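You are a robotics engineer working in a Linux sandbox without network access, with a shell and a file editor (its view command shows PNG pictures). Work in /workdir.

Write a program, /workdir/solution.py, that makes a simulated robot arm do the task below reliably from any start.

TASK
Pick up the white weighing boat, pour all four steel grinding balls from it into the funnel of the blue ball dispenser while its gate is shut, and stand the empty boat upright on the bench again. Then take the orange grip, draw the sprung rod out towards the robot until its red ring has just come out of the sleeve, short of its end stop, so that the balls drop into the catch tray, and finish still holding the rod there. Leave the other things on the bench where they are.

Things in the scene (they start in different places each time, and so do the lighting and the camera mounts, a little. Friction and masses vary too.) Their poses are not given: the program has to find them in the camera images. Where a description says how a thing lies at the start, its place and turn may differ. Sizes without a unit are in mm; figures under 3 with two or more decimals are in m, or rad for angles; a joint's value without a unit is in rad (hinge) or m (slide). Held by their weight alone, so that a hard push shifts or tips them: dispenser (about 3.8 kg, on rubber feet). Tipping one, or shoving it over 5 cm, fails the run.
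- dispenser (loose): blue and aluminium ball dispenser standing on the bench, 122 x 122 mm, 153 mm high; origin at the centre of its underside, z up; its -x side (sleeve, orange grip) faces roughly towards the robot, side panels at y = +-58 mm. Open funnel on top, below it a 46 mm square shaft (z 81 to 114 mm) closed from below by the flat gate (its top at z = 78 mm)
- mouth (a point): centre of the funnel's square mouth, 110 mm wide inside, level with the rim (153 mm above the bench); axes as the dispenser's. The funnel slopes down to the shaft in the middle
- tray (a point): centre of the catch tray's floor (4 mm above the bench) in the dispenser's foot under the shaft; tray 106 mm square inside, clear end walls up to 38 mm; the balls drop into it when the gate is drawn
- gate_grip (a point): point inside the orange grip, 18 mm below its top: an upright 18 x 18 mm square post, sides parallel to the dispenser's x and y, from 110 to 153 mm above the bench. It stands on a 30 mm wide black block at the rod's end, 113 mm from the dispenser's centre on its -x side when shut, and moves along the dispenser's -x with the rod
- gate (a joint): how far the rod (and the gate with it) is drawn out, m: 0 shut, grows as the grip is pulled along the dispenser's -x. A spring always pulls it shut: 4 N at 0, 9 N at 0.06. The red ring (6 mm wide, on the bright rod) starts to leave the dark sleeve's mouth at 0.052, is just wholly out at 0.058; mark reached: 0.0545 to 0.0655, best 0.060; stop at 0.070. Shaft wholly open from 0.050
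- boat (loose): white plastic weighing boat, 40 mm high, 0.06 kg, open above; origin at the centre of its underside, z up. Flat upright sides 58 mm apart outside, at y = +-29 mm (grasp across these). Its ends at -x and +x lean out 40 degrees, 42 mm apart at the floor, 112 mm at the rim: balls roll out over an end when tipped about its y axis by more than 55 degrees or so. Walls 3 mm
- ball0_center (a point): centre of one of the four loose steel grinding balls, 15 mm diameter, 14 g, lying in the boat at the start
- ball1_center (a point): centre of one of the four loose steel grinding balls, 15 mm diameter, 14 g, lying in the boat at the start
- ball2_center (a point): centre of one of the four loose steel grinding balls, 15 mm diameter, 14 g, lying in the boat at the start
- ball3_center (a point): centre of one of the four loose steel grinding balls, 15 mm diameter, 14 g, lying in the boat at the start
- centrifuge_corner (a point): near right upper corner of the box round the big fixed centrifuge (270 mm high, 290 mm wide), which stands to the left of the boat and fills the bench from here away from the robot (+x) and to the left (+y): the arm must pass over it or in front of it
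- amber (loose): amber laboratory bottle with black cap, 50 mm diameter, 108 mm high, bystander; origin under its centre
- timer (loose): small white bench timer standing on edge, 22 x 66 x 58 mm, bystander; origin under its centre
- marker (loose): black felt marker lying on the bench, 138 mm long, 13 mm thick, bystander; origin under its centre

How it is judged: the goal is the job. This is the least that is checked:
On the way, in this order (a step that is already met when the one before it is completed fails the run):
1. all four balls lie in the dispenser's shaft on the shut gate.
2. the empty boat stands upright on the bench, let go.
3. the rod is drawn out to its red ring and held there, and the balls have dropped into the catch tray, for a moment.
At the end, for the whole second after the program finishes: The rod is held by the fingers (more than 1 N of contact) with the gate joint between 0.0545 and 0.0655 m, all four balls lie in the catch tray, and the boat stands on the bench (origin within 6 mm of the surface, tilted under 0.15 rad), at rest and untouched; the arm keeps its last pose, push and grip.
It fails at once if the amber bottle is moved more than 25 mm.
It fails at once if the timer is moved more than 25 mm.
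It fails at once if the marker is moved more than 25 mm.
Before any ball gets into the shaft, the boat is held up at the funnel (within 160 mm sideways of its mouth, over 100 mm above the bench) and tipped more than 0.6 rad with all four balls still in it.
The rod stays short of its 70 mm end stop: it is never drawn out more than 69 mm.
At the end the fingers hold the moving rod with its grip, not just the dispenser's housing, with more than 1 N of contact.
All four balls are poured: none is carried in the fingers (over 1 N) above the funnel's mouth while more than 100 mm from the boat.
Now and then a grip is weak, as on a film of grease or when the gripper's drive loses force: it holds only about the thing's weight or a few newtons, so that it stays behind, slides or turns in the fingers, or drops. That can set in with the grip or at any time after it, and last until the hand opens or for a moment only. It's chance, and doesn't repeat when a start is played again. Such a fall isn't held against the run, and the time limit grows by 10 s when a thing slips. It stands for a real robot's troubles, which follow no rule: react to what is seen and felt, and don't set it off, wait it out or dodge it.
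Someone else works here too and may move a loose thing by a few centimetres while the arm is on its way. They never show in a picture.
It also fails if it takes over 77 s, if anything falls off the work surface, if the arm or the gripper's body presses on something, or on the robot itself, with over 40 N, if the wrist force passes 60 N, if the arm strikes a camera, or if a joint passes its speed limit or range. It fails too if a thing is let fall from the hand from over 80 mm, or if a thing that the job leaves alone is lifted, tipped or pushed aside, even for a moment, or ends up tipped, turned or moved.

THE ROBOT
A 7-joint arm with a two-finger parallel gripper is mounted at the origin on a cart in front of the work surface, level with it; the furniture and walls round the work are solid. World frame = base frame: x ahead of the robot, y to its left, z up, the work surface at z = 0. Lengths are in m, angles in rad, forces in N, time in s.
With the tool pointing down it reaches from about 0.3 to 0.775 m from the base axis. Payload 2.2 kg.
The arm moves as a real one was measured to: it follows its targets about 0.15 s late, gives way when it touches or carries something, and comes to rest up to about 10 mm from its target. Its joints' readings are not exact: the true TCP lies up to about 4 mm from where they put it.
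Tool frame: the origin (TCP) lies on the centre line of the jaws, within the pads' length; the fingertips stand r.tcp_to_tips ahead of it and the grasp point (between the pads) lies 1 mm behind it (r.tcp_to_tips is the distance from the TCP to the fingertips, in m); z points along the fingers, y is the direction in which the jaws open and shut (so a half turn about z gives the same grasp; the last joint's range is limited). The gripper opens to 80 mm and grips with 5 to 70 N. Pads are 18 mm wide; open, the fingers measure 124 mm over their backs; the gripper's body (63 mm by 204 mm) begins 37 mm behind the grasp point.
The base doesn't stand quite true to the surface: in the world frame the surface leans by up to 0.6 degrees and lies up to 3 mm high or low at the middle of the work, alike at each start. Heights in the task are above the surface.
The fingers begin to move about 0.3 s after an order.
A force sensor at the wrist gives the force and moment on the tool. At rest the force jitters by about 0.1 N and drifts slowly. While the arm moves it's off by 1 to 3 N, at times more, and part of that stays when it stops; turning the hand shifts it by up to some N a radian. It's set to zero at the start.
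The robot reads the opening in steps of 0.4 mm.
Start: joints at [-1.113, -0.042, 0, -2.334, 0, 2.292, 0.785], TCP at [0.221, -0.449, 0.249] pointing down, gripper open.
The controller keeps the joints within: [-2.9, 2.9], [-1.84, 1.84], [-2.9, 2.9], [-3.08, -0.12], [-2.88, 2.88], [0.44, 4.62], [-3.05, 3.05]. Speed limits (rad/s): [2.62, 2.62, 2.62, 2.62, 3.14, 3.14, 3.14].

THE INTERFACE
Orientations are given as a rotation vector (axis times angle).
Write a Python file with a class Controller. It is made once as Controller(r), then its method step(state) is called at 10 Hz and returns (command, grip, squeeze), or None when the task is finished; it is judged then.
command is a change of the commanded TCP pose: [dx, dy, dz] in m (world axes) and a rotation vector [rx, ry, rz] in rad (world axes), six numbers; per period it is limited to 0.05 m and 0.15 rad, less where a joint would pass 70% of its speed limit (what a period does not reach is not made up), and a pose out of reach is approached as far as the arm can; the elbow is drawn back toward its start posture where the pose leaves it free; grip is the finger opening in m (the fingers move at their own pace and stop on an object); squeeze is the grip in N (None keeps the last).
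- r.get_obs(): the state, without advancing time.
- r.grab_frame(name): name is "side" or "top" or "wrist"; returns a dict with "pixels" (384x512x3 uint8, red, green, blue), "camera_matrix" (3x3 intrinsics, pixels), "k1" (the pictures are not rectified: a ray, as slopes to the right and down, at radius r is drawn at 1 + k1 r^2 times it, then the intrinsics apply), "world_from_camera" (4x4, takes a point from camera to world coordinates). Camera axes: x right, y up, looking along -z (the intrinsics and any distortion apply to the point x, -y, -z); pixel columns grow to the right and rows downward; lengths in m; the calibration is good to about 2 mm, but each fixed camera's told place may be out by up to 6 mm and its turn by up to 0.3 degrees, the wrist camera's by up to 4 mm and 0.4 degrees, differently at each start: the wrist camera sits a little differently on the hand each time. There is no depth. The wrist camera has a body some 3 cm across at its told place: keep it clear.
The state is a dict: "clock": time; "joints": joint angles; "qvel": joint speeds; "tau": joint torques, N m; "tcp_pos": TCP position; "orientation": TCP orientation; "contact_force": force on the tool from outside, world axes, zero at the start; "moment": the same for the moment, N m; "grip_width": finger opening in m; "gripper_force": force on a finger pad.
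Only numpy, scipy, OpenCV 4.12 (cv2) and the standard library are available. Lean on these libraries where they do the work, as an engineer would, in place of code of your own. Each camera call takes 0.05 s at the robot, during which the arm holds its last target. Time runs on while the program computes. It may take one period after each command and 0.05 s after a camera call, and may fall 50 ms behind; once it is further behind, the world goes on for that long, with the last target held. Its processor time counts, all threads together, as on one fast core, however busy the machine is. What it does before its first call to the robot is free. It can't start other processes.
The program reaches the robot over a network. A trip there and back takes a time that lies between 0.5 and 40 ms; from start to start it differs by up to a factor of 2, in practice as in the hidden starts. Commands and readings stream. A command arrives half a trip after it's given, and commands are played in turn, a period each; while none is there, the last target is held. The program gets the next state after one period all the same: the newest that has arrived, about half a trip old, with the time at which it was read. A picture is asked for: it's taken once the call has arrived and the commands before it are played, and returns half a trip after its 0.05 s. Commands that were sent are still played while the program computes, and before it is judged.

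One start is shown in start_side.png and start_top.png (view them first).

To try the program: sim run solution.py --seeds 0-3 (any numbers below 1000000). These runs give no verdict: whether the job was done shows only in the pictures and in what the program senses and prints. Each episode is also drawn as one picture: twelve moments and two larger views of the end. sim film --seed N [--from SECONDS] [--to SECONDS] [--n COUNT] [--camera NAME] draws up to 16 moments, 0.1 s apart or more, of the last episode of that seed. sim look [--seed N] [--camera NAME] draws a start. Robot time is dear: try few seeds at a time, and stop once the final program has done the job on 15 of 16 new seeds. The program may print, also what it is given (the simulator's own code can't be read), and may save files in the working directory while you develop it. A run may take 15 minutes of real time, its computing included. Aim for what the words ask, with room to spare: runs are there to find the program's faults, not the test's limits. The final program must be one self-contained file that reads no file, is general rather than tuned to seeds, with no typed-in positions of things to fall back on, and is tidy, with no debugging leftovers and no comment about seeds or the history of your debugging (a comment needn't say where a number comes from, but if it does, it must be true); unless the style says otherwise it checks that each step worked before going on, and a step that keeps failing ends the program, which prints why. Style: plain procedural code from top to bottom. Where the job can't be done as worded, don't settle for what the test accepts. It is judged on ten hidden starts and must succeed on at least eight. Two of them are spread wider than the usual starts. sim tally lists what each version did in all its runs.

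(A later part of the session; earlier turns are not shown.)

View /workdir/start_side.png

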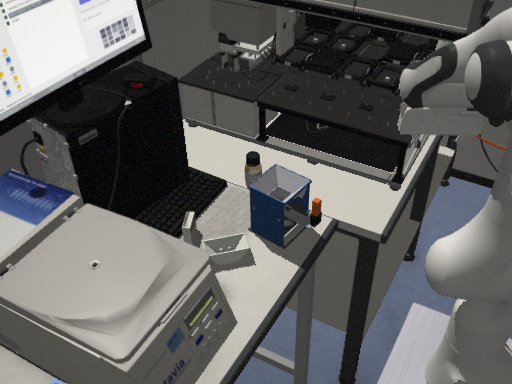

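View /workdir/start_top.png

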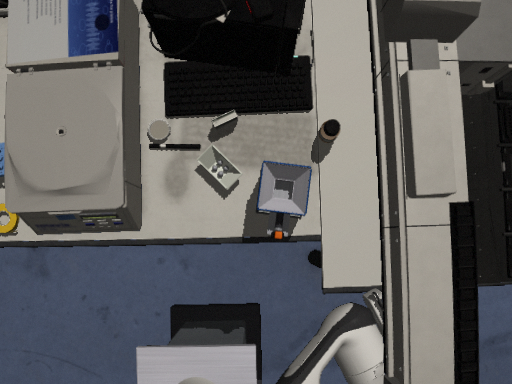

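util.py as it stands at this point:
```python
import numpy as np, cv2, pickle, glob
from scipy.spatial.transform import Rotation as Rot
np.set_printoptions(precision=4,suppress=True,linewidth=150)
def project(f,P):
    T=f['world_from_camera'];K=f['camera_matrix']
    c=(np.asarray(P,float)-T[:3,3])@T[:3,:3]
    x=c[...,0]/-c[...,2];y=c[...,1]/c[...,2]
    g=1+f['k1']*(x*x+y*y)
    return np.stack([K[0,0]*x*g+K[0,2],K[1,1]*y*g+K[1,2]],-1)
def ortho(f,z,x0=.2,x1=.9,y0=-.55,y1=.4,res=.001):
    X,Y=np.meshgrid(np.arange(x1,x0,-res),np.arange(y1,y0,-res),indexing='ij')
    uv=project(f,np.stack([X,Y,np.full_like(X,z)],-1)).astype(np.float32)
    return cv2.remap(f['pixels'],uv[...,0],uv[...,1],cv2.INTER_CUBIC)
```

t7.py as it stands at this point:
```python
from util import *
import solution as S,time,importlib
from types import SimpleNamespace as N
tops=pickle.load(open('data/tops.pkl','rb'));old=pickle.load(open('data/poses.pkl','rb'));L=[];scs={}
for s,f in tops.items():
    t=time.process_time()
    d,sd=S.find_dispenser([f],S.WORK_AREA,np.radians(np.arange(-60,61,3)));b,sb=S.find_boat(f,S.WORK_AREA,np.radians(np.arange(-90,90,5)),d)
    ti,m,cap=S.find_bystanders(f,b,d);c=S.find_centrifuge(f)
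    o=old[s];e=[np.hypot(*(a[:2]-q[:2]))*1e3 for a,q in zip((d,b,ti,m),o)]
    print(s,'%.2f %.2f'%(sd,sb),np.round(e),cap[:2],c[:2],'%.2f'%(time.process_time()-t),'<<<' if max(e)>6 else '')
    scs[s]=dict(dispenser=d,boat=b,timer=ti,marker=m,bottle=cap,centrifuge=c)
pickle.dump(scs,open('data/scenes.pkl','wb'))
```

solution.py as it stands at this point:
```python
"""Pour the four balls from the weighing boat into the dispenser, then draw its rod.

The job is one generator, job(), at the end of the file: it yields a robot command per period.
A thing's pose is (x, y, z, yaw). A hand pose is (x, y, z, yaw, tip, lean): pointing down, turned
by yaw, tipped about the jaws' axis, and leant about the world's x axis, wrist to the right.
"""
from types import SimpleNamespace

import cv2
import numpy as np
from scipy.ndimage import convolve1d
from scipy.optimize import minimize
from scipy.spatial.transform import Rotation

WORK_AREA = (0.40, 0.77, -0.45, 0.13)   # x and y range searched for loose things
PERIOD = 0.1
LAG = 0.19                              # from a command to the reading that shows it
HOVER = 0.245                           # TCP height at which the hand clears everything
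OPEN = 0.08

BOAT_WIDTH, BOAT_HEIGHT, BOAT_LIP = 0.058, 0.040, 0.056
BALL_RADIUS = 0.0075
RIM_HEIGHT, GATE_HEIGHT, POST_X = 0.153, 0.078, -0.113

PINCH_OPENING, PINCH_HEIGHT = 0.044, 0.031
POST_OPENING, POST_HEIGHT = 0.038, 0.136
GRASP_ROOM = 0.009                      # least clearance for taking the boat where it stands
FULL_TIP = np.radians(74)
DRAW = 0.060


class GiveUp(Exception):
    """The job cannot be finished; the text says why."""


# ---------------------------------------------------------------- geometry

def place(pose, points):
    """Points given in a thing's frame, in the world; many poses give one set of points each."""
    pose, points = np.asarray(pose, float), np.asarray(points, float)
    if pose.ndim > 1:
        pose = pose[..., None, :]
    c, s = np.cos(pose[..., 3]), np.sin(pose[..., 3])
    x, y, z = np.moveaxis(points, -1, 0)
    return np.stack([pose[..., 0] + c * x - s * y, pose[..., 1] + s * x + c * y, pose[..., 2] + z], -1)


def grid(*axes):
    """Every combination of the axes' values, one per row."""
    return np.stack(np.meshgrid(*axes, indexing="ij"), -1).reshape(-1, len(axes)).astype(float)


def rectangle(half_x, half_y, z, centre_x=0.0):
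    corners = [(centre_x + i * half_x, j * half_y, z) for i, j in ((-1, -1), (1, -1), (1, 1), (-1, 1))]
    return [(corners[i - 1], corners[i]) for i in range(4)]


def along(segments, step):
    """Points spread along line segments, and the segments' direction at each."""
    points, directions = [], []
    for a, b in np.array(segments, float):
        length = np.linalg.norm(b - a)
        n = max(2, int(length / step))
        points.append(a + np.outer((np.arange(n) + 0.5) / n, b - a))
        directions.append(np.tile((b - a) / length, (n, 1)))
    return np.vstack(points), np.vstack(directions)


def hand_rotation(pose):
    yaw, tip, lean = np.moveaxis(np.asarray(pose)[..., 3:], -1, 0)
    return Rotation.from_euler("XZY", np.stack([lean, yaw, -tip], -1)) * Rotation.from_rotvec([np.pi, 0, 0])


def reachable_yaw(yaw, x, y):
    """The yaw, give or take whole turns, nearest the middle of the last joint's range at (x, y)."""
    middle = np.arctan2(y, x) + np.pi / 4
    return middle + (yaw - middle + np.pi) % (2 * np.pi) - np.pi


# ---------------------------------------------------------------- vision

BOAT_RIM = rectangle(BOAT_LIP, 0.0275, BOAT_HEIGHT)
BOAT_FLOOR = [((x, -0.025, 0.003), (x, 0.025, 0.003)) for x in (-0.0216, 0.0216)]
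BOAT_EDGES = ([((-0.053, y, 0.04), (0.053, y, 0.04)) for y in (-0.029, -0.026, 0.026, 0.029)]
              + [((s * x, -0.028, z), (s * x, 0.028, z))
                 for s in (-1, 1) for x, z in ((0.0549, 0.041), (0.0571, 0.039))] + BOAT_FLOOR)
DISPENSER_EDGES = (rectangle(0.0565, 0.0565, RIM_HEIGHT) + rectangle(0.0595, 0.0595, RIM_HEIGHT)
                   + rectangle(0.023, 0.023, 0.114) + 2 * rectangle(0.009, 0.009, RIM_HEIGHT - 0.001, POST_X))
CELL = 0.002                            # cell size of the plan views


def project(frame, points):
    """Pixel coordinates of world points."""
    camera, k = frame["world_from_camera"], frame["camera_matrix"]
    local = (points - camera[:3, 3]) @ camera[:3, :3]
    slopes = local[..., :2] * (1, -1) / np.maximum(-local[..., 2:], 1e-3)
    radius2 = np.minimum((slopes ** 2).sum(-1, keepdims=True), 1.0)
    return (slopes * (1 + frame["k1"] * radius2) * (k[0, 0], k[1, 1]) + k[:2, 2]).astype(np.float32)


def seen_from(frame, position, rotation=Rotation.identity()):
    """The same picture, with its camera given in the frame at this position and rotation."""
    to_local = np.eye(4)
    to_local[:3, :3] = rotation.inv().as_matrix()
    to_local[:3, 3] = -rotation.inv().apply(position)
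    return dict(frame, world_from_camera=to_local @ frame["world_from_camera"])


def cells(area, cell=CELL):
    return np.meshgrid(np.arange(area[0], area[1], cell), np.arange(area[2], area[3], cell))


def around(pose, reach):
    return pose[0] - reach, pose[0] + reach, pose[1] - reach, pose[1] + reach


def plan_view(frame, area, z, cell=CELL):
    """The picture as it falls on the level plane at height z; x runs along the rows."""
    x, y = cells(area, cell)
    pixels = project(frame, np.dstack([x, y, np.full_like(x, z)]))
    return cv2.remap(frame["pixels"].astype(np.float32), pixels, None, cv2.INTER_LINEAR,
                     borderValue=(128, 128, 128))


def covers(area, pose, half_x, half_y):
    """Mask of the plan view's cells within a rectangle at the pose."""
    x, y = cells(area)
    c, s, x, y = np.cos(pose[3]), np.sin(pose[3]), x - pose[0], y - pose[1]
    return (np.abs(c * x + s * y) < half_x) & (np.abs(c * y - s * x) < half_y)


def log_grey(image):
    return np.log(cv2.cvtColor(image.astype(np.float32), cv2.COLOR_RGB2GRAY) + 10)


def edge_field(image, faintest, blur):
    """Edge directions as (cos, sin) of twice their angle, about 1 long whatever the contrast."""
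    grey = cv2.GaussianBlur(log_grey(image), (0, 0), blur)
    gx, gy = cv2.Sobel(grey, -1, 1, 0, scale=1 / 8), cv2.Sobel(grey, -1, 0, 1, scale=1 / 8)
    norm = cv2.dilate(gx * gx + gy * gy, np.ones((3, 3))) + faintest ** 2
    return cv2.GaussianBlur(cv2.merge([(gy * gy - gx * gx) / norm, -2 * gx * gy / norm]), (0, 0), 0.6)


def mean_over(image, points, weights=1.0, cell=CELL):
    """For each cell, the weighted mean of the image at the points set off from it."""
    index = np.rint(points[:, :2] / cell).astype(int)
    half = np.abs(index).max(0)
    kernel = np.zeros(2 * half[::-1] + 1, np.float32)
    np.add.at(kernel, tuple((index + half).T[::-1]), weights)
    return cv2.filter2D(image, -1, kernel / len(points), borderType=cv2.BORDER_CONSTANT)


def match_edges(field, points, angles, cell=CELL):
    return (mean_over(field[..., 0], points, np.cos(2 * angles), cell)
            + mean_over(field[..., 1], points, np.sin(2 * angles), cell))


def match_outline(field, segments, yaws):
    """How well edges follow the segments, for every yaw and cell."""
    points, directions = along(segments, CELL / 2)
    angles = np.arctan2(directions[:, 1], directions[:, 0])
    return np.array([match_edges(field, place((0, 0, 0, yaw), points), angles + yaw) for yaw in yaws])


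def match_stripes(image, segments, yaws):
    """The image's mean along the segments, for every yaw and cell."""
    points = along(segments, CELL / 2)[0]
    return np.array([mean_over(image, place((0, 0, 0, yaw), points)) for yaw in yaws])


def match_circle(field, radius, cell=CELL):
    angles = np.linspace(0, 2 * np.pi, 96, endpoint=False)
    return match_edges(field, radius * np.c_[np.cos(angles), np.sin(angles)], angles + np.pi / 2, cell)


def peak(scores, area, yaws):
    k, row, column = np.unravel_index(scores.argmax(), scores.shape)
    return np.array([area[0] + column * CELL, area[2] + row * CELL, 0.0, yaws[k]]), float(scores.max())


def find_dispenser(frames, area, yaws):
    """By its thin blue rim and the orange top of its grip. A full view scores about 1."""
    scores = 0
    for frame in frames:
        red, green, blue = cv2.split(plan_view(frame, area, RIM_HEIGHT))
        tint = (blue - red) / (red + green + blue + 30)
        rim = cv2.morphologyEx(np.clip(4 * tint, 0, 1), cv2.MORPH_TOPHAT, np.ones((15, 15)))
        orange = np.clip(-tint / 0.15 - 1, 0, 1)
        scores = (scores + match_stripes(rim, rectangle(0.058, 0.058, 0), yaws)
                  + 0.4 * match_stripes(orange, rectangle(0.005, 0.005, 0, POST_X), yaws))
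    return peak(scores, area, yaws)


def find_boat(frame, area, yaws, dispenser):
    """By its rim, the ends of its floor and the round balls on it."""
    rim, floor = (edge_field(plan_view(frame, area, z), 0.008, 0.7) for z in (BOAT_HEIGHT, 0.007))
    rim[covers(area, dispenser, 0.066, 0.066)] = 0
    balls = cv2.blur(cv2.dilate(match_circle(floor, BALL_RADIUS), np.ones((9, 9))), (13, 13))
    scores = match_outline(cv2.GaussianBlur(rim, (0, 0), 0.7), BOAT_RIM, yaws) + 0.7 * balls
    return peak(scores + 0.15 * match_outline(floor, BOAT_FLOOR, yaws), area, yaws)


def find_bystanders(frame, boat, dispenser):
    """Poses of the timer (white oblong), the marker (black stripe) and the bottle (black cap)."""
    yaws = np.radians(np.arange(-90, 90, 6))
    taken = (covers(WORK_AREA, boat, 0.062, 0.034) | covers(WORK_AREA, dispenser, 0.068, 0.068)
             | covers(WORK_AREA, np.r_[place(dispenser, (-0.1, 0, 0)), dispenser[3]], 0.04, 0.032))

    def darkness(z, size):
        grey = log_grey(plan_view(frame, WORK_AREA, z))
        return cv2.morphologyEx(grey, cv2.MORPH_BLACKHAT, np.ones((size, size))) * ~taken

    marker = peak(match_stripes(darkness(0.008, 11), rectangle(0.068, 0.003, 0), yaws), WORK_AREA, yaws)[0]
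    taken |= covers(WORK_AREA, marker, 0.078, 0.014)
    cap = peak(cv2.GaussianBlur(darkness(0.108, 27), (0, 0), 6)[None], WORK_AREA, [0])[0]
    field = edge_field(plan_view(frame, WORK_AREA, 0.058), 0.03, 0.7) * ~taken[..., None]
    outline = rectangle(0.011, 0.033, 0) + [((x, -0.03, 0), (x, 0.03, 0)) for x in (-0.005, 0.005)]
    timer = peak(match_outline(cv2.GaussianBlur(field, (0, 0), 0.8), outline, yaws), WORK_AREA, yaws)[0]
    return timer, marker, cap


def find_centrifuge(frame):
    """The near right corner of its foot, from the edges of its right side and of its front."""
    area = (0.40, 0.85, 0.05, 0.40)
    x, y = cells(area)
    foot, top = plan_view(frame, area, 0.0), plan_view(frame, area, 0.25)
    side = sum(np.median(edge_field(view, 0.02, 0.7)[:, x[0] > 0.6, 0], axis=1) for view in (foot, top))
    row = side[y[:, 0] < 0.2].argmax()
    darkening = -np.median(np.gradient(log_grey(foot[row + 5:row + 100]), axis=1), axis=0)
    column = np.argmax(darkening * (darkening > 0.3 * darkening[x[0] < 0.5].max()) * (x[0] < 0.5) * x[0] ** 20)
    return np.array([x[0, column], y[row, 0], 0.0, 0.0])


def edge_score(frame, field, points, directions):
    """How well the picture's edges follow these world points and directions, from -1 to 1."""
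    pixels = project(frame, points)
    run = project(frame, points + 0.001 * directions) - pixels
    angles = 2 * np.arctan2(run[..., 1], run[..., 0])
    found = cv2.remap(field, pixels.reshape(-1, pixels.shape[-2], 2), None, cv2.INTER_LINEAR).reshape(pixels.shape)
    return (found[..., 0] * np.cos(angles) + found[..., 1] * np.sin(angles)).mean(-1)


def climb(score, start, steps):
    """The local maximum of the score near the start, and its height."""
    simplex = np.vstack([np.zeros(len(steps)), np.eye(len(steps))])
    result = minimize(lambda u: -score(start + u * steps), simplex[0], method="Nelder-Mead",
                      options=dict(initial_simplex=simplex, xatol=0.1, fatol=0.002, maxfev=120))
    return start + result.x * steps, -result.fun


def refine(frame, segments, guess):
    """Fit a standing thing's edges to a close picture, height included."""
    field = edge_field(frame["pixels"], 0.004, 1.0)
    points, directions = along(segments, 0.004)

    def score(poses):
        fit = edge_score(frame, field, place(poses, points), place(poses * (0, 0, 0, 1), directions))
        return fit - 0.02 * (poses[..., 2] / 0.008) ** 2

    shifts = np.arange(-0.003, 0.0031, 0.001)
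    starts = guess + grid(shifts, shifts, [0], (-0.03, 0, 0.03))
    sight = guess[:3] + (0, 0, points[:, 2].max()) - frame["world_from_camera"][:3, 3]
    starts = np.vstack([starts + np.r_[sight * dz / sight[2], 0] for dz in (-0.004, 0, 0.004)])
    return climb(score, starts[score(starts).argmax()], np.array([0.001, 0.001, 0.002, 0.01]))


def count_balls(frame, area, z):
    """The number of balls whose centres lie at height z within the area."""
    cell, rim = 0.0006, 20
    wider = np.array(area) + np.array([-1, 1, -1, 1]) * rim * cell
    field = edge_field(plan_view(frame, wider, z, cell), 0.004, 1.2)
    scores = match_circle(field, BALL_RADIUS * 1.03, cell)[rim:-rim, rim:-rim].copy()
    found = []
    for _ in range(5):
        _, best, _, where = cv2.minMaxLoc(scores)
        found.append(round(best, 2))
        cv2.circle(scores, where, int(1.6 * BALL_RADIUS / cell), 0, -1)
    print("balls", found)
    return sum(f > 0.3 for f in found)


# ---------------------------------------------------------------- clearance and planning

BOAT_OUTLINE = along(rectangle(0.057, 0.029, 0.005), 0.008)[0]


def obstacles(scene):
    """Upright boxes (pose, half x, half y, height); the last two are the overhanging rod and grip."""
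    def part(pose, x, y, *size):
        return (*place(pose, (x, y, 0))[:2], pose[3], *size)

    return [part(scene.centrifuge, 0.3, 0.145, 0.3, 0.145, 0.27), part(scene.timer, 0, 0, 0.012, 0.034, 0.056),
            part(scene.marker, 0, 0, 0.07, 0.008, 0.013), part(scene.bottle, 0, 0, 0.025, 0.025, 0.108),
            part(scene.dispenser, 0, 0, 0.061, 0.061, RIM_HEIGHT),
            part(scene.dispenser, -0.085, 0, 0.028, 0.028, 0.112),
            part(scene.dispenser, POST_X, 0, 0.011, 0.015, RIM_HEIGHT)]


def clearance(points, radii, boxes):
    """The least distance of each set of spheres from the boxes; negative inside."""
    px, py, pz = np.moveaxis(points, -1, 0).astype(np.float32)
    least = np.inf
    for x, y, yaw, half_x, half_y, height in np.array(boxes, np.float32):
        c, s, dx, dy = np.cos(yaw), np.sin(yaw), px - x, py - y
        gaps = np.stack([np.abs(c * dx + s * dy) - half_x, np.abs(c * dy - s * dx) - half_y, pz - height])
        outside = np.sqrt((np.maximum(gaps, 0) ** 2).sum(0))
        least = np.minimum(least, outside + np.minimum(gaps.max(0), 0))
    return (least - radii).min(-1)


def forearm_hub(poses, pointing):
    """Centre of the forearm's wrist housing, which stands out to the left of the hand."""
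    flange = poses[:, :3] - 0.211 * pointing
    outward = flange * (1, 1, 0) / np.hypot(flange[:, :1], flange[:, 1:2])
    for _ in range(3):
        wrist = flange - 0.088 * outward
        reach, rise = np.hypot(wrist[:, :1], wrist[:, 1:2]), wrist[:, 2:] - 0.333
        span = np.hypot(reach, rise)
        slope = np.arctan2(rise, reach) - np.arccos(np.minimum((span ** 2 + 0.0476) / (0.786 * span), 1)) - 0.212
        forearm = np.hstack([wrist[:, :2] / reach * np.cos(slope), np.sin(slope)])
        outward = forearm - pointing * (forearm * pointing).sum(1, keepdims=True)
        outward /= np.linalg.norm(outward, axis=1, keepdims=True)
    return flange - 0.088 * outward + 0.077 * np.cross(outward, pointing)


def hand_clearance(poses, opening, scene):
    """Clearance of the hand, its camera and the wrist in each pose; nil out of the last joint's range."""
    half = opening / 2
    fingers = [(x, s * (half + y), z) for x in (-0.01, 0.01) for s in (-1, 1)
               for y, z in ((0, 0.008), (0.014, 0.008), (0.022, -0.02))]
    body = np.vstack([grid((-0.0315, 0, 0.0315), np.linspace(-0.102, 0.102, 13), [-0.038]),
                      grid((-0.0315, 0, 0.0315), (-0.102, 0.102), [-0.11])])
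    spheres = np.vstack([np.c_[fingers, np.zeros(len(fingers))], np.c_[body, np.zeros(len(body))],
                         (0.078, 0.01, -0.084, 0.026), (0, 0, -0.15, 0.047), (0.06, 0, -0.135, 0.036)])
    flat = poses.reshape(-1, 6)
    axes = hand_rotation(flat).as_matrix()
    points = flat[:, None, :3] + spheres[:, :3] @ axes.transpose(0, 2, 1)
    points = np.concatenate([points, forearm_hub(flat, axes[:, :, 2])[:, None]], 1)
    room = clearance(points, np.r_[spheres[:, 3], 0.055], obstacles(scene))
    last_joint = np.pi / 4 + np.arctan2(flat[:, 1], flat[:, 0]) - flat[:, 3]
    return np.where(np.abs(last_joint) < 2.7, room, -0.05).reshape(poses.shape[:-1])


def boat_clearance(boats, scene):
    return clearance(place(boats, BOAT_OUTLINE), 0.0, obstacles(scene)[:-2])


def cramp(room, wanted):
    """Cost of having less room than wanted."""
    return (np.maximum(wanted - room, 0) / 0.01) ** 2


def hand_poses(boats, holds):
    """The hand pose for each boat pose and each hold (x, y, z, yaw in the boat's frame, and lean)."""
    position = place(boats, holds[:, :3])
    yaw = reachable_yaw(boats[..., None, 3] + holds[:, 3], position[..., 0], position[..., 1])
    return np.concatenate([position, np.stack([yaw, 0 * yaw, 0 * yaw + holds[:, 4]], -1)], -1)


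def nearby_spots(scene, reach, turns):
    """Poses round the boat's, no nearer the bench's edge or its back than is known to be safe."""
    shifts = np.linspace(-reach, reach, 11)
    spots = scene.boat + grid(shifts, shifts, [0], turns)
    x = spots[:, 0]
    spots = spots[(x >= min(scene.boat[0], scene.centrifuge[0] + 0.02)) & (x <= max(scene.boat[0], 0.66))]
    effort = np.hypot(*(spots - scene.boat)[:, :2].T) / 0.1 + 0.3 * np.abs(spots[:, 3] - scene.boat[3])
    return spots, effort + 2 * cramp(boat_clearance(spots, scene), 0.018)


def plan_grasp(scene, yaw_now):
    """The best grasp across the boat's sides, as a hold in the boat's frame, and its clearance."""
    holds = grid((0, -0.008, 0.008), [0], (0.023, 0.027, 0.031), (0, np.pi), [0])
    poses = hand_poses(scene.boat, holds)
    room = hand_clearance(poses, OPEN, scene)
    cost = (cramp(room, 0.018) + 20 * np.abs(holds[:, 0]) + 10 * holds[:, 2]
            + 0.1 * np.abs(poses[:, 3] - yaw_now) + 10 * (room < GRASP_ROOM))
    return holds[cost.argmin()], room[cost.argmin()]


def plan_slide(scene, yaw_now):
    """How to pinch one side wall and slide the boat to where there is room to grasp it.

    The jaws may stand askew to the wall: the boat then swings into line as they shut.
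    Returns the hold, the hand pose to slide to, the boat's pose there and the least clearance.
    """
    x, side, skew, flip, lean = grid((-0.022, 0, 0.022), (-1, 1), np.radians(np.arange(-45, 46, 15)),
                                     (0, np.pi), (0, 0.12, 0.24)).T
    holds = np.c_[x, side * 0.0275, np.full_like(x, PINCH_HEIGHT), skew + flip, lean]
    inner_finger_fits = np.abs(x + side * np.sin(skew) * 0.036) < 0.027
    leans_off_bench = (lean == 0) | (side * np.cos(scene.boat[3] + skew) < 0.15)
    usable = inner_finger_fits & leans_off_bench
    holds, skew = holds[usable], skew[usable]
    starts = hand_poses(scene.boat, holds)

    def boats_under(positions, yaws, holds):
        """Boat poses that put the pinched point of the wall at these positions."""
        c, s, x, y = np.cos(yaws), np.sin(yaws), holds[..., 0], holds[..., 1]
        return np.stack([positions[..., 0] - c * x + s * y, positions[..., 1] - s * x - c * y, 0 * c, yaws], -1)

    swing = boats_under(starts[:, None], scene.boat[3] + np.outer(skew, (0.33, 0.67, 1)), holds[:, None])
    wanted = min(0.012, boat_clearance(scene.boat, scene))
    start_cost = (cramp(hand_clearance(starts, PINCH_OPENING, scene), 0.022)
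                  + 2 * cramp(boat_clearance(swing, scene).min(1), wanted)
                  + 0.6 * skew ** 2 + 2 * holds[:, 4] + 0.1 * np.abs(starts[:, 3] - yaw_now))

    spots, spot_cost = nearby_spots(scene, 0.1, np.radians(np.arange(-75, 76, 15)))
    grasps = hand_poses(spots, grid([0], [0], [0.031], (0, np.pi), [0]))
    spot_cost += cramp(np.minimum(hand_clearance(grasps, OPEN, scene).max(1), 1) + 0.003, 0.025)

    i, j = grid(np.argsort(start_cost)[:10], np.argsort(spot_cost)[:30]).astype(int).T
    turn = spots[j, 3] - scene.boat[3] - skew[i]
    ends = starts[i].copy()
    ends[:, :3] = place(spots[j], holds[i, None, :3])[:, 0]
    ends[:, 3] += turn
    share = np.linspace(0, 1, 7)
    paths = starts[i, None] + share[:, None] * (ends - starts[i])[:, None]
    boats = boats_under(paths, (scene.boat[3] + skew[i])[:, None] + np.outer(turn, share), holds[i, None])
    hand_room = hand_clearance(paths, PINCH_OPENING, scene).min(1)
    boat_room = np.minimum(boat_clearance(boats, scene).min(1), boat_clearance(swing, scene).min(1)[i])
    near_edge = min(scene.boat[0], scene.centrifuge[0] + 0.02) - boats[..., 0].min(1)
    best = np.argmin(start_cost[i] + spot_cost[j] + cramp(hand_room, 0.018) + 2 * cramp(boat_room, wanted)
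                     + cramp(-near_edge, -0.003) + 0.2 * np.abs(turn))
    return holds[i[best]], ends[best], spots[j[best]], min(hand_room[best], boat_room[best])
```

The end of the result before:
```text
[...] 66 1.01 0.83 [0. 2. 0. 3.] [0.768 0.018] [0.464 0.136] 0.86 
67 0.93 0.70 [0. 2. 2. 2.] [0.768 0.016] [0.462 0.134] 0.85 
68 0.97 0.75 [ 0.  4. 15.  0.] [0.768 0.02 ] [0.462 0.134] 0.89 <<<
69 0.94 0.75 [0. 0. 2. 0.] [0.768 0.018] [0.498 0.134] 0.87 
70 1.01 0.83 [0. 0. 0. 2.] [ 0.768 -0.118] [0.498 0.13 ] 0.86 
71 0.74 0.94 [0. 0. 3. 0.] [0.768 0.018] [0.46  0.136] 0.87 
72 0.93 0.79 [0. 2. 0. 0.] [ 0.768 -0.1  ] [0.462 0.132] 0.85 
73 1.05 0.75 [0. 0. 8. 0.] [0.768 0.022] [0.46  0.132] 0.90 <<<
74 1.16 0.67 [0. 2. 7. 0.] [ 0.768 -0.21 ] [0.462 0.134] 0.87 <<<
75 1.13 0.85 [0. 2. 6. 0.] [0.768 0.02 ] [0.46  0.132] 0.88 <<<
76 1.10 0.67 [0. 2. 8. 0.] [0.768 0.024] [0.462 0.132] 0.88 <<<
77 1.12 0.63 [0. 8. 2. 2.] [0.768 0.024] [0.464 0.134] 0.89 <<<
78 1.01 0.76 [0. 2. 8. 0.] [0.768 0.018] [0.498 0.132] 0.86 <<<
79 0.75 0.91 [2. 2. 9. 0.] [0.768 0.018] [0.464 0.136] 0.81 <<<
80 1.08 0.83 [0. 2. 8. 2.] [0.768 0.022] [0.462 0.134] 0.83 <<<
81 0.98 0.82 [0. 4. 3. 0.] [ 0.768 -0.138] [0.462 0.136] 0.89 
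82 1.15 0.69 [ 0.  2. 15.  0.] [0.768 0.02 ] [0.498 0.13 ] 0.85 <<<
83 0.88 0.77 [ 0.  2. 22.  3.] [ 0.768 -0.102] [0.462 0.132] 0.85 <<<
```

```bash
cd /workdir; python -c "
from util import *
import solution as S
tops=pickle.load(open('data/tops.pkl','rb'));old=pickle.load(open('data/poses.pkl','rb'));L=[]
for s in range(0,60):
    t=old[s][2];f=S.seen_from(tops[s],[t[0],t[1],0],Rot.from_euler('z',t[2]));L.append(S.plan_view(f,(-.04,.04,-.05,.05),.058,.0005)[...,::-1].astype(np.uint8))
cv2.imwrite('m.png',np.vstack([np.hstack(L[i:i+12]) for i in range(0,60,12)]))"
```

View /workdir/m.png

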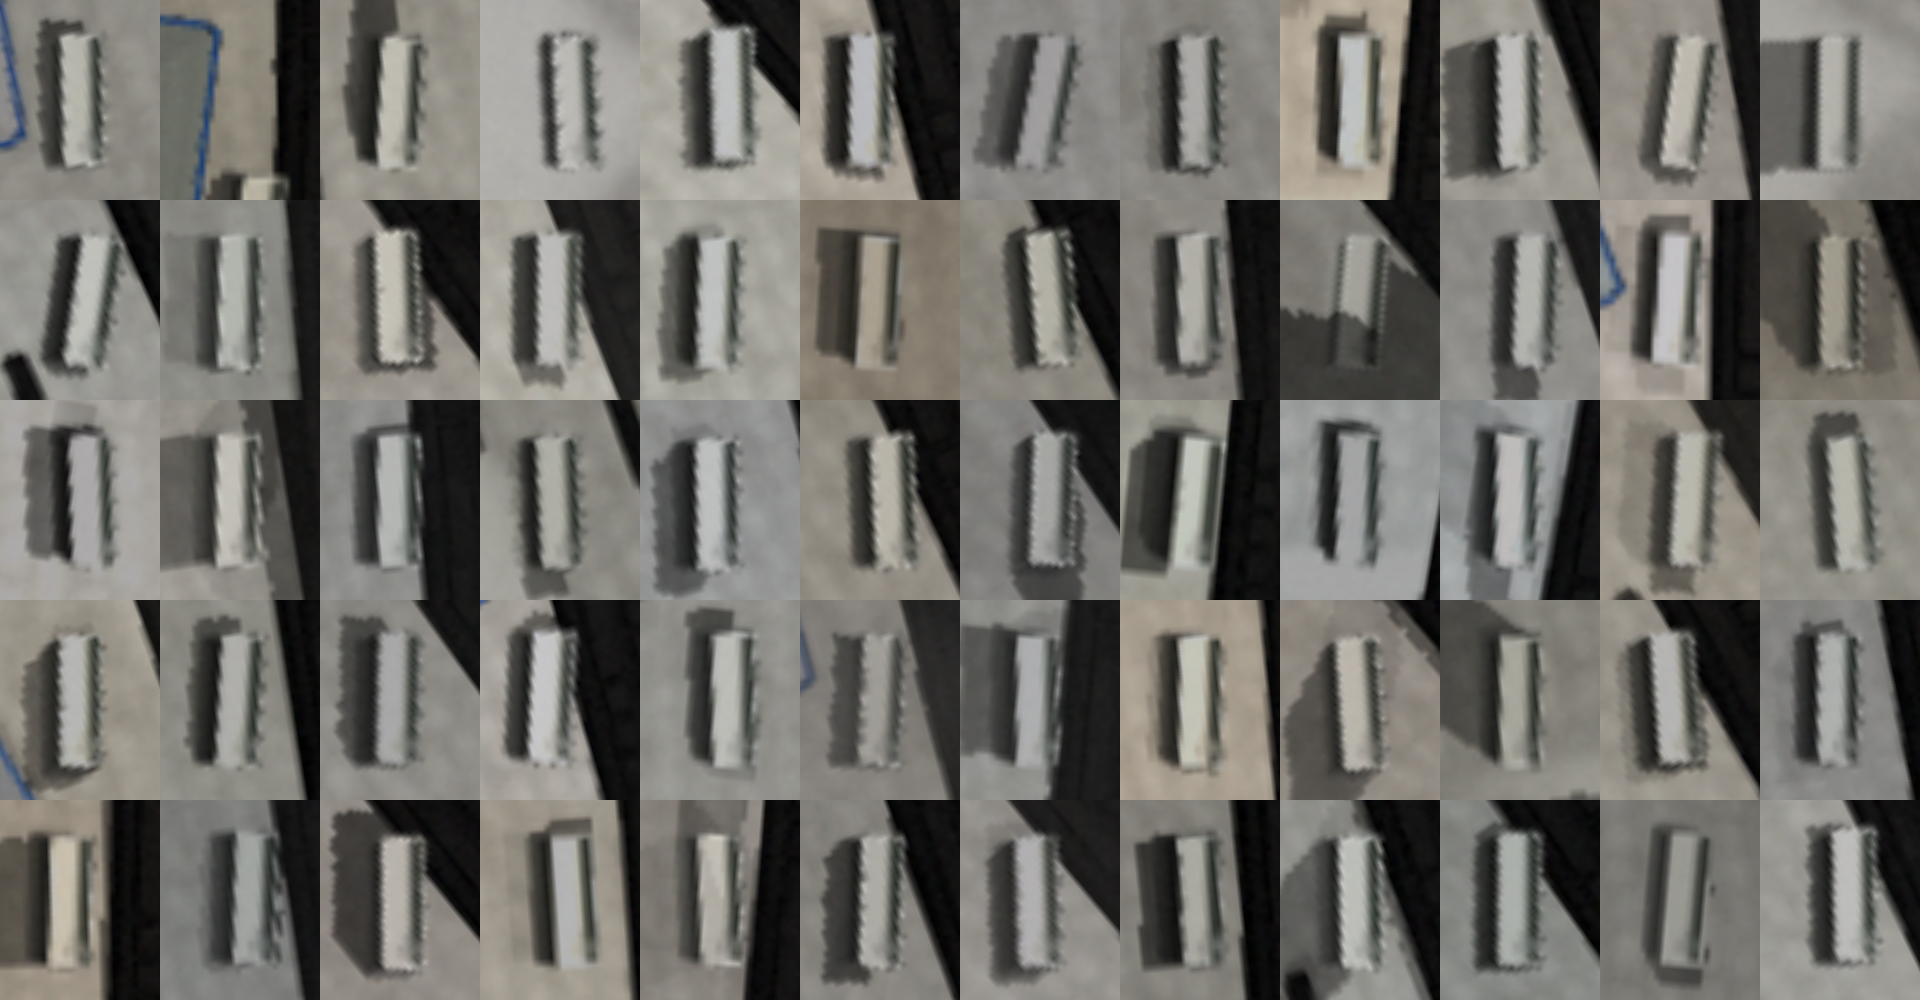

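```bash
cd /workdir; python - <<'E'
s=open('solution.py').read()
a=s.index('def find_bystanders');b=s.index('def edge_score')
s=s[:a]+'''def find_bystanders(frame, boat, dispenser):
    """Poses of the timer (a short bright stripe), the marker (a black one) and the bottle (its cap)."""
    yaws = np.radians(np.arange(-90, 90, 5))
    free = ~(covers(WORK_AREA, boat, 0.061, 0.033) | covers(WORK_AREA, dispenser, 0.066, 0.066)
             | covers(WORK_AREA, np.r_[place(dispenser, (-0.1, 0, 0)), dispenser[3]], 0.04, 0.032))
    low, middle, high = (plan_view(frame, WORK_AREA, z) for z in (0.008, 0.058, 0.108))

    dark = cv2.morphologyEx(log_grey(low), cv2.MORPH_BLACKHAT, np.ones((11, 11))) * free
    marker = peak(match_stripes(dark, rectangle(0.068, 0.003, 0), yaws), WORK_AREA, yaws)[0]

    bright = cv2.morphologyEx(log_grey(middle), cv2.MORPH_TOPHAT, np.ones((10, 10))).clip(0, 0.4) * free
    field = cv2.GaussianBlur(edge_field(middle, 0.03, 0.7), (0, 0), 0.7) * free[..., None]
    field[covers(WORK_AREA, marker, 0.075, 0.012)] = 0
    timer = peak(match_stripes(bright, rectangle(0.003, 0.03, 0), yaws)
                 + match_outline(field, rectangle(0.007, 0.033, 0), yaws), WORK_AREA, yaws)[0]

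    grey = log_grey(high)
    black = cv2.blur((grey < np.median(grey) - 0.6).astype(np.float32), (11, 11))
    round_edge = match_circle(cv2.GaussianBlur(edge_field(high, 0.05, 0.7), (0, 0), 1), 0.018)
    return timer, marker, peak((black * round_edge)[None], WORK_AREA, [0])[0]


def find_centrifuge(frame):
    """The near right corner of its foot, from the edges of its right side and of its front."""
    area = (BENCH_EDGE + 0.01, 0.85, 0.05, 0.40)
    x, y = cells(area)
    foot, top = plan_view(frame, area, 0.0), plan_view(frame, area, 0.25)
    side = sum(np.median(edge_field(view, 0.02, 0.7)[:, x[0] > 0.6, 0], axis=1) for view in (foot, top))
    row = side[y[:, 0] < 0.22].argmax()
    brightening = np.median(np.gradient(log_grey(foot[row + 5:row + 100]), axis=1), axis=0)
    return np.array([x[0, brightening[x[0] < 0.5].argmin()], y[row, 0], 0.0, 0.0])


'''+s[b:]
s=s.replace('''WORK_AREA = (0.40, 0.77, -0.45, 0.13)   # x and y range searched for loose things
''','''WORK_AREA = (0.35, 0.78, -0.45, 0.13)   # x and y range searched for loose things
BENCH_EDGE = 0.44                       # x of the bench's front edge
''').replace('scene.centrifuge[0] + 0.02','BENCH_EDGE + 0.045').replace('0.012, 0.034, 0.056','0.014, 0.034, 0.058')
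open('solution.py','w').write(s)
E
OMP_NUM_THREADS=1 python t7.py | awk '{print}' > t7.log; cat t7.log
cat > t8.py <<'E'
from util import *
import solution as S,time
from types import SimpleNamespace as N
scs=pickle.load(open('data/scenes.pkl','rb'));n=0
for s,d in scs.items():
    sc=N(**d);h,room=S.plan_grasp(sc,-.3)
    if room>=S.GRASP_ROOM: continue
    n+=1;t=time.process_time();h2,end,spot,r2=S.plan_slide(sc,-.3);t=time.process_time()-t
    st=S.hand_poses(sc.boat,h2[None]);hr=S.hand_clearance(st,S.PINCH_OPENING,sc)[0];b0=sc.boat;br=S.boat_clearance(b0,sc);sc.boat=spot
    print(s,'room %.0f'%(room*1e3),b0[[0,1,3]].round(2),'hold',h2[:2],np.degrees(h2[3:]).round(),'start %.0f path %.0f boat0 %.0f'%(hr*1e3,r2*1e3,br*1e3),'move',((spot-b0)*[1e3,1e3,0,57.3]).round(),'after %.0f'%(S.plan_grasp(sc,end[3])[1]*1e3),'t%.2f'%t)
print(n)
E
OMP_NUM_THREADS=1 python t8.py
```

```text
0 1.14 0.77 [  0.   3.   2. 215.] [ 0.392 -0.304] [0.464 0.132] 1.16 <<<
1 1.03 0.73 [ 2.  0. 70.  0.] [ 0.394 -0.31 ] [0.462 0.132] 1.15 <<<
2 1.09 0.74 [  0.   4.   4. 116.] [ 0.72  -0.332] [0.466 0.132] 1.10 <<<
3 1.13 0.80 [  0.   2. 225.   0.] [ 0.702 -0.332] [0.464 0.132] 1.10 <<<
4 1.09 0.82 [  0.   2.   4. 115.] [ 0.392 -0.312] [0.46  0.132] 1.11 <<<
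5 1.12 0.79 [ 0.  4.  8. 99.] [ 0.384 -0.308] [0.462 0.132] 1.09 <<<
6 0.91 0.73 [  0.   3.   2. 238.] [ 0.716 -0.348] [0.464 0.136] 1.03 <<<
7 1.13 0.73 [  2.   0.   4. 226.] [ 0.658 -0.408] [0.462 0.132] 1.05 <<<
8 1.10 0.67 [  0.   4.   4. 163.] [ 0.382 -0.308] [0.462 0.13 ] 1.13 <<<
9 1.05 0.85 [2. 0. 4. 0.] [ 0.378 -0.314] [0.462 0.136] 1.10 
10 1.17 0.76 [ 0.  6.  2. 99.] [ 0.39  -0.306] [0.464 0.132] 1.12 <<<
11 1.02 0.77 [0. 4. 4. 0.] [ 0.726 -0.31 ] [0.458 0.132] 1.09 
12 1.16 0.84 [  0.   2.   3. 100.] [ 0.386 -0.308] [0.464 0.134] 1.09 <<<
13 0.83 0.90 [2. 2. 4. 0.] [ 0.39  -0.318] [0.462 0.132] 1.10 
14 1.19 0.70 [0. 4. 4. 0.] [ 0.708 -0.312] [0.462 0.134] 1.13 
15 1.00 0.71 [0. 0. 4. 0.] [ 0.702 -0.338] [0.464 0.134] 1.08 
16 1.27 0.79 [0. 0. 4. 0.] [ 0.746 -0.366] [0.462 0.132] 1.11 
17 0.90 0.85 [  0.   0.   4. 150.] [ 0.394 -0.306] [0.462 0.132] 1.04 <<<
18 1.04 0.93 [  0.   2.   3. 288.] [ 0.702 -0.33 ] [0.462 0.136] 1.04 <<<
19 1.00 0.75 [  0.   0.   4. 295.] [ 0.724 -0.36 ] [0.462 0.134] 1.09 <<<
20 1.01 0.77 [  0.   0.   3. 114.] [ 0.712 -0.356] [0.498 0.132] 1.05 <<<
21 1.07 0.80 [2. 2. 4. 0.] [ 0.392 -0.314] [0.464 0.134] 1.11 
22 1.04 0.68 [0. 8. 4. 2.] [ 0.392 -0.312] [0.462 0.132] 1.04 <<<
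23 0.99 0.73 [0. 4. 4. 0.] [ 0.386 -0.306] [0.462 0.132] 1.06 
24 1.00 0.71 [  0.   3.   3. 234.] [ 0.392 -0.314] [0.462 0.132] 1.08 <<<
25 0.95 0.58 [  0.   0.   4. 146.] [ 0.384 -0.306] [0.46 0.13] 1.08 <<<
26 1.04 0.83 [  0.   2.   4. 305.] [ 0.708 -0.308] [0.466 0.138] 1.08 <<<
27 1.14 0.73 [ 0.  0.  4. 96.] [ 0.384 -0.31 ] [0.464 0.132] 1.07 <<<
28 1.00 0.69 [0. 2. 6. 2.] [ 0.378 -0.308] [0.46  0.134] 1.07 <<<
29 1.08 0.81 [0. 0. 3. 0.] [ 0.39 -0.31] [0.464 0.134] 1.07 
30 1.04 0.75 [  0.   4.   3. 144.] [ 0.382 -0.312] [0.46  0.132] 0.98 <<<
31 1.09 0.73 [  0.   0.   6. 175.] [ 0.382 -0.308] [0.46 0.13] 1.01 <<<
32 1.15 0.88 [  0.   4.   4. 121.] [ 0.39  -0.308] [0.464 0.132] 1.11 <<<
33 1.12 0.70 [0. 2. 4. 3.] [ 0.71  -0.342] [0.462 0.134] 1.02 
34 0.80 0.79 [ 0.  0.  4. 88.] [ 0.392 -0.314] [0.46  0.134] 1.00 <<<
35 0.93 0.82 [  0.   0.   3. 122.] [ 0.39  -0.308] [0.464 0.132] 1.06 <<<
36 0.97 0.80 [  0.   2.   4. 358.] [ 0.38  -0.308] [0.462 0.132] 1.12 <<<
37 1.01 0.81 [0. 2. 4. 2.] [ 0.392 -0.31 ] [0.462 0.132] 1.12 
38 1.20 0.83 [  0.   3.   4. 309.] [ 0.714 -0.342] [0.464 0.134] 1.11 <<<
39 1.12 0.72 [  0.   2.   8. 129.] [ 0.732 -0.37 ] [0.464 0.134] 1.13 <<<
40 0.88 0.81 [0. 0. 4. 0.] [ 0.372 -0.318] [0.46  0.134] 1.16 
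41 0.91 0.86 [0. 2. 3. 2.] [ 0.382 -0.31 ] [0.462 0.136] 1.12 
42 0.91 0.85 [0. 0. 4. 0.] [ 0.728 -0.366] [0.462 0.138] 1.08 
43 1.04 0.75 [0. 2. 4. 0.] [ 0.396 -0.308] [0.462 0.13 ] 1.09 
44 1.18 0.69 [0. 3. 4. 0.] [ 0.392 -0.31 ] [0.464 0.136] 1.10 
45 1.10 0.86 [0. 2. 4. 0.] [ 0.386 -0.306] [0.464 0.134] 0.99 
46 1.15 0.75 [2. 2. 6. 2.] [ 0.69 -0.36] [0.462 0.13 ] 1.07 
47 1.15 0.80 [  0.   0.   4. 299.] [ 0.694 -0.302] [0.464 0.134] 1.06 <<<
48 1.07 0.77 [0. 3. 8. 0.] [ 0.39  -0.308] [0.462 0.13 ] 0.99 <<<
49 1.05 0.68 [  0.   2.   4. 230.] [ 0.384 -0.308] [0.462 0.13 ] 1.00 <<<
50 1.10 0.76 [  0.   2.   3. 100.] [ 0.394 -0.31 ] [0.462 0.132] 1.04 <<<
51 1.07 0.79 [  0.   2.   4. 256.] [ 0.384 -0.31 ] [0.46  0.132] 1.07 <<<
52 1.02 0.69 [ 0.  2.  4. 90.] [ 0.39  -0.304] [0.466 0.132] 1.08 <<<
53 0.98 0.80 [0. 2. 4. 0.] [ 0.688 -0.306] [0.466 0.136] 1.09 
54 0.95 0.84 [  0.   2.   4. 156.] [ 0.388 -0.308] [0.462 0.13 ] 1.16 <<<
55 1.26 0.72 [  0.   3.   4. 269.] [ 0.726 -0.332] [0.462 0.13 ] 1.17 <<<
56 1.18 0.71 [0. 2. 4. 0.] [ 0.392 -0.308] [0.462 0.132] 1.10 
57 0.96 0.77 [  0.   0.   4. 310.] [ 0.374 -0.318] [0.456 0.134] 1.08 <<<
58 0.87 0.70 [0. 3. 0. 0.] [ 0.394 -0.312] [0.46  0.132] 1.08 
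59 1.11 0.86 [  0.   3.   4. 109.] [ 0.704 -0.376] [0.462 0.13 ] 1.06 <<<
60 0.87 0.82 [  0.   2.   4. 157.] [ 0.752 -0.384] [0.464 0.134] 1.04 <<<
61 1.12 0.79 [  0.   3.   4. 198.] [ 0.384 -0.308] [0.462 0.13 ] 1.09 <<<
62 1.13 0.65 [  0.   2.   4. 104.] [ 0.734 -0.354] [0.462 0.134] 1.11 <<<
63 1.09 0.79 [  0.   3.   6. 132.] [ 0.39  -0.308] [0.46 0.13] 1.04 <<<
64 1.07 0.67 [  0.   0. 162. 123.] [ 0.388 -0.314] [0.46  0.134] 1.05 <<<
65 1.10 0.70 [0. 0. 6. 6.] [ 0.392 -0.308] [0.462 0.132] 1.09 <<<
66 1.01 0.83 [0. 2. 4. 0.] [ 0.39  -0.312] [0.462 0.136] 1.09 
67 0.93 0.70 [0. 2. 4. 0.] [ 0.704 -0.32 ] [0.462 0.134] 1.08 
68 0.97 0.75 [0. 4. 4. 0.] [ 0.392 -0.316] [0.462 0.134] 1.07 
69 0.94 0.75 [  0.   0.   4. 119.] [ 0.722 -0.344] [0.46  0.134] 1.07 <<<
70 1.01 0.83 [  0.   0.   3. 180.] [ 0.384 -0.308] [0.46 0.13] 1.12 <<<
71 0.74 0.94 [0. 0. 4. 0.] [ 0.698 -0.346] [0.46  0.136] 1.10 
72 0.93 0.79 [0. 2. 4. 0.] [ 0.394 -0.308] [0.462 0.132] 1.08 
73 1.05 0.75 [  0.   0.   6. 291.] [ 0.38  -0.312] [0.46  0.132] 1.10 <<<
74 1.16 0.67 [0. 2. 4. 0.] [ 0.374 -0.306] [0.46  0.134] 1.08 
75 1.13 0.85 [0. 2. 4. 0.] [ 0.384 -0.31 ] [0.46  0.132] 1.09 
76 1.10 0.67 [  0.   2.   4. 112.] [ 0.394 -0.308] [0.462 0.132] 1.11 <<<
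77 1.12 0.63 [0. 8. 3. 2.] [ 0.712 -0.338] [0.464 0.134] 1.02 <<<
78 1.01 0.76 [0. 2. 4. 0.] [ 0.39  -0.314] [0.462 0.132] 1.06 
79 0.75 0.91 [  2.   2.   4. 288.] [ 0.382 -0.31 ] [0.464 0.136] 1.11 <<<
80 1.08 0.83 [0. 2. 4. 2.] [ 0.38  -0.306] [0.462 0.134] 1.08 
81 0.98 0.82 [  0.   4.   4. 300.] [ 0.696 -0.322] [0.462 0.136] 1.08 <<<
82 1.15 0.69 [0. 2. 4. 0.] [ 0.394 -0.308] [0.464 0.13 ] 1.09 
83 0.88 0.77 [  0.   2.   4. 109.] [ 0.394 -0.308] [0.462 0.132] 1.08 <<<
1 room -16 [ 0.51 -0.03  0.26] hold [0.     0.0275] [150.   0.] start 22 path 22 boat0 30 move [-20.   0.   0. -30.] after 31 t0.05
4 room -7 [ 0.53  0.01 -0.35] hold [-0.022  -0.0275] [0. 0.] start 18 path 18 boat0 73 move [-40. -20.   0. -15.] after 25 t0.05
8 room -16 [ 0.53 -0.06  0.7 ] hold [0.     0.0275] [45.  0.] start 12 path 12 boat0 39 move [ 0.  0.  0. 75.] after 26 t0.05
10 room -26 [ 0.56  0.04 -0.96] hold [ 0.022  -0.0275] [ 0. 14.] start 17 path 17 boat0 33 move [  0. -60.   0.   0.] after 19 t0.05
11 room 7 [ 0.64 -0.12  0.26] hold [ 0.     -0.0275] [-30.   0.] start 19 path 15 boat0 34 move [ 20.   0.   0. -30.] after 20 t0.05
15 room 9 [ 0.53 -0.06 -0.35] hold [-0.022   0.0275] [0. 0.] start 22 path 22 boat0 41 move [-20.   0.   0.   0.] after 19 t0.05
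16 room -36 [0.63 0.04 0.17] hold [ 0.     -0.0275] [-15.  14.] start 10 path 4 boat0 23 move [-20. -60.   0. -75.] after 10 t0.04
18 room -29 [ 0.63 -0.1   0.  ] hold [-0.022   0.0275] [45.  0.] start 23 path 19 boat0 29 move [ 0. 40.  0. 30.] after 24 t0.05
19 room -34 [ 0.62 -0.11 -0.52] hold [0.     0.0275] [45.  0.] start 16 path 9 boat0 27 move [20. 20.  0. 45.] after 21 t0.05
21 room -6 [ 0.57 -0.09  0.44] hold [0.022  0.0275] [0. 0.] start 21 path 17 boat0 59 move [ 0. 40.  0.  0.] after 25 t0.05
22 room -13 [0.53 0.03 1.4 ] hold [-0.022   0.0275] [0. 0.] start 12 path 12 boat0 38 move [-40.   0.   0.   0.] after 16 t0.05
23 room -27 [ 0.59 -0.08 -0.61] hold [0.     0.0275] [135.   0.] start 30 path 27 boat0 37 move [  0.  20.   0. -45.] after 30 t0.05
26 room 2 [ 0.61 -0.08  0.35] hold [0.     0.0275] [30.  0.] start 33 path 18 boat0 24 move [ 0. 20.  0. 15.] after 21 t0.05
27 room -29 [0.62 0.04 0.79] hold [ 0.     -0.0275] [210.  14.] start 8 path 8 boat0 34 move [-100.  -60.    0.   60.] after 22 t0.05
28 room -15 [ 0.47 -0.02  0.35] hold [0.     0.0275] [45.  0.] start 28 path 18 boat0 38 move [ 0. 20.  0. 45.] after 27 t0.04
30 room 8 [ 0.53 -0.   -0.7 ] hold [-0.022  -0.0275] [0. 0.] start 26 path 26 boat0 80 move [  0. -20.   0.   0.] after 21 t0.05
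36 room -37 [ 0.65 -0.05 -0.35] hold [0.     0.0275] [135.   0.] start 5 path 5 boat0 28 move [  0.  20.   0. -60.] after 22 t0.04
37 room -16 [0.52 0.04 0.09] hold [-0.022  -0.0275] [135.   0.] start 5 path 5 boat0 54 move [-20. -40.   0. -60.] after 17 t0.05
38 room 4 [ 0.49 -0.14 -1.22] hold [-0.022  -0.0275] [180.   0.] start 27 path 27 boat0 58 move [ 0. 20.  0. 15.] after 23 t0.04
41 room -22 [ 0.59  0.03 -0.17] hold [-0.022  -0.0275] [-15.  14.] start 17 path 17 boat0 26 move [-80. -40.   0.   0.] after 21 t0.05
42 room 5 [0.47 0.03 0.17] hold [ 0.     -0.0275] [0. 0.] start 31 path 31 boat0 72 move [  0. -20.   0.   0.] after 24 t0.05
43 room -13 [0.6  0.02 0.7 ] hold [-0.022  -0.0275] [0. 7.] start 22 path 22 boat0 42 move [-20. -60.   0.   0.] after 34 t0.05
44 room 4 [ 0.55 -0.11  0.  ] hold [-0.022   0.0275] [0. 0.] start 32 path 32 boat0 74 move [ 0. 20.  0.  0.] after 24 t0.05
47 room -24 [ 0.63 -0.09 -1.05] hold [0.     0.0275] [-30.   0.] start 10 path 8 boat0 27 move [-20.  60.   0. -15.] after 18 t0.05
49 room 4 [ 0.54 -0.08 -0.61] hold [-0.022   0.0275] [0. 0.] start 35 path 19 boat0 53 move [ 0. 20.  0.  0.] after 20 t0.05
51 room -15 [ 0.53 -0.1   0.79] hold [0.     0.0275] [45.  0.] start 33 path 32 boat0 59 move [ 0.  0.  0. 60.] after 29 t0.05
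52 room 0 [0.55 0.01 0.7 ] hold [ 0.     -0.0275] [15.  7.] start 20 path 18 boat0 70 move [ 20. -40.   0.  15.] after 29 t0.05
55 room 3 [ 0.58 -0.07  0.17] hold [0.022  0.0275] [0. 0.] start 33 path 29 boat0 69 move [ 0.  0.  0. 30.] after 21 t0.05
58 room -28 [ 0.63 -0.15 -0.52] hold [0.     0.0275] [30.  0.] start 18 path 17 boat0 36 move [20.  0.  0. 30.] after 17 t0.04
59 room 5 [ 0.51  0.01 -1.05] hold [-0.022  -0.0275] [0. 0.] start 29 path 29 boat0 58 move [-20. -20.   0.   0.] after 27 t0.04
60 room -14 [ 0.47 -0.02 -0.09] hold [0.022  0.0275] [135.   0.] start 23 path 19 boat0 30 move [  0.  20.   0. -60.] after 35 t0.04
64 room -10 [ 0.61 -0.07  0.44] hold [0.     0.0275] [30.  0.] start 28 path 25 boat0 49 move [ 0.  0.  0. 45.] after 23 t0.04
66 room -37 [ 0.52 -0.06 -0.17] hold [0.     0.0275] [135.   0.] start 25 path 18 boat0 32 move [  0.  20.   0. -45.] after 23 t0.04
67 room -21 [0.58 0.03 0.35] hold [-0.022  -0.0275] [ 0. 14.] start 27 path 14 boat0 14 move [  0. -60.   0.   0.] after 28 t0.05
69 room 3 [ 0.52  0.01 -1.05] hold [-0.022  -0.0275] [0. 0.] start 21 path 18 boat0 59 move [-20. -20.   0. -15.] after 23 t0.04
73 room -4 [ 0.52  0.02 -0.35] hold [-0.022  -0.0275] [-30.   0.] start 22 path 22 boat0 69 move [-20. -20.   0. -30.] after 17 t0.05
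76 room -11 [ 0.57 -0.09  0.17] hold [0.     0.0275] [-30.   0.] start 22 path 22 boat0 54 move [-20.  20.   0. -30.] after 26 t0.05
77 room -5 [ 0.5  -0.1   1.13] hold [0.022  0.0275] [0. 0.] start 21 path 21 boat0 63 move [ 0.  0.  0. 30.] after 33 t0.04
78 room -27 [ 0.58 -0.1   0.35] hold [0.     0.0275] [45.  0.] start 29 path 24 boat0 34 move [ 0. 20.  0. 45.] after 28 t0.05
80 room 9 [ 0.63 -0.12 -1.4 ] hold [ 0.     -0.0275] [150.   0.] start 19 path 19 boat0 17 move [  0. -20.   0. -30.] after 21 t0.05
81 room -15 [ 0.5  -0.05  0.44] hold [0.     0.0275] [135.   0.] start 18 path 11 boat0 32 move [  0.  20.   0. -60.] after 11 t0.04
82 room -1 [ 0.5   0.04 -0.7 ] hold [ 0.     -0.0275] [-15.   0.] start 24 path 24 boat0 38 move [  0. -40.   0.   0.] after 19 t0.04
83 room -4 [0.56 0.01 0.44] hold [-0.022  -0.0275] [0. 0.] start 22 path 22 boat0 75 move [  0. -40.   0.   0.] after 27 t0.05
43
```

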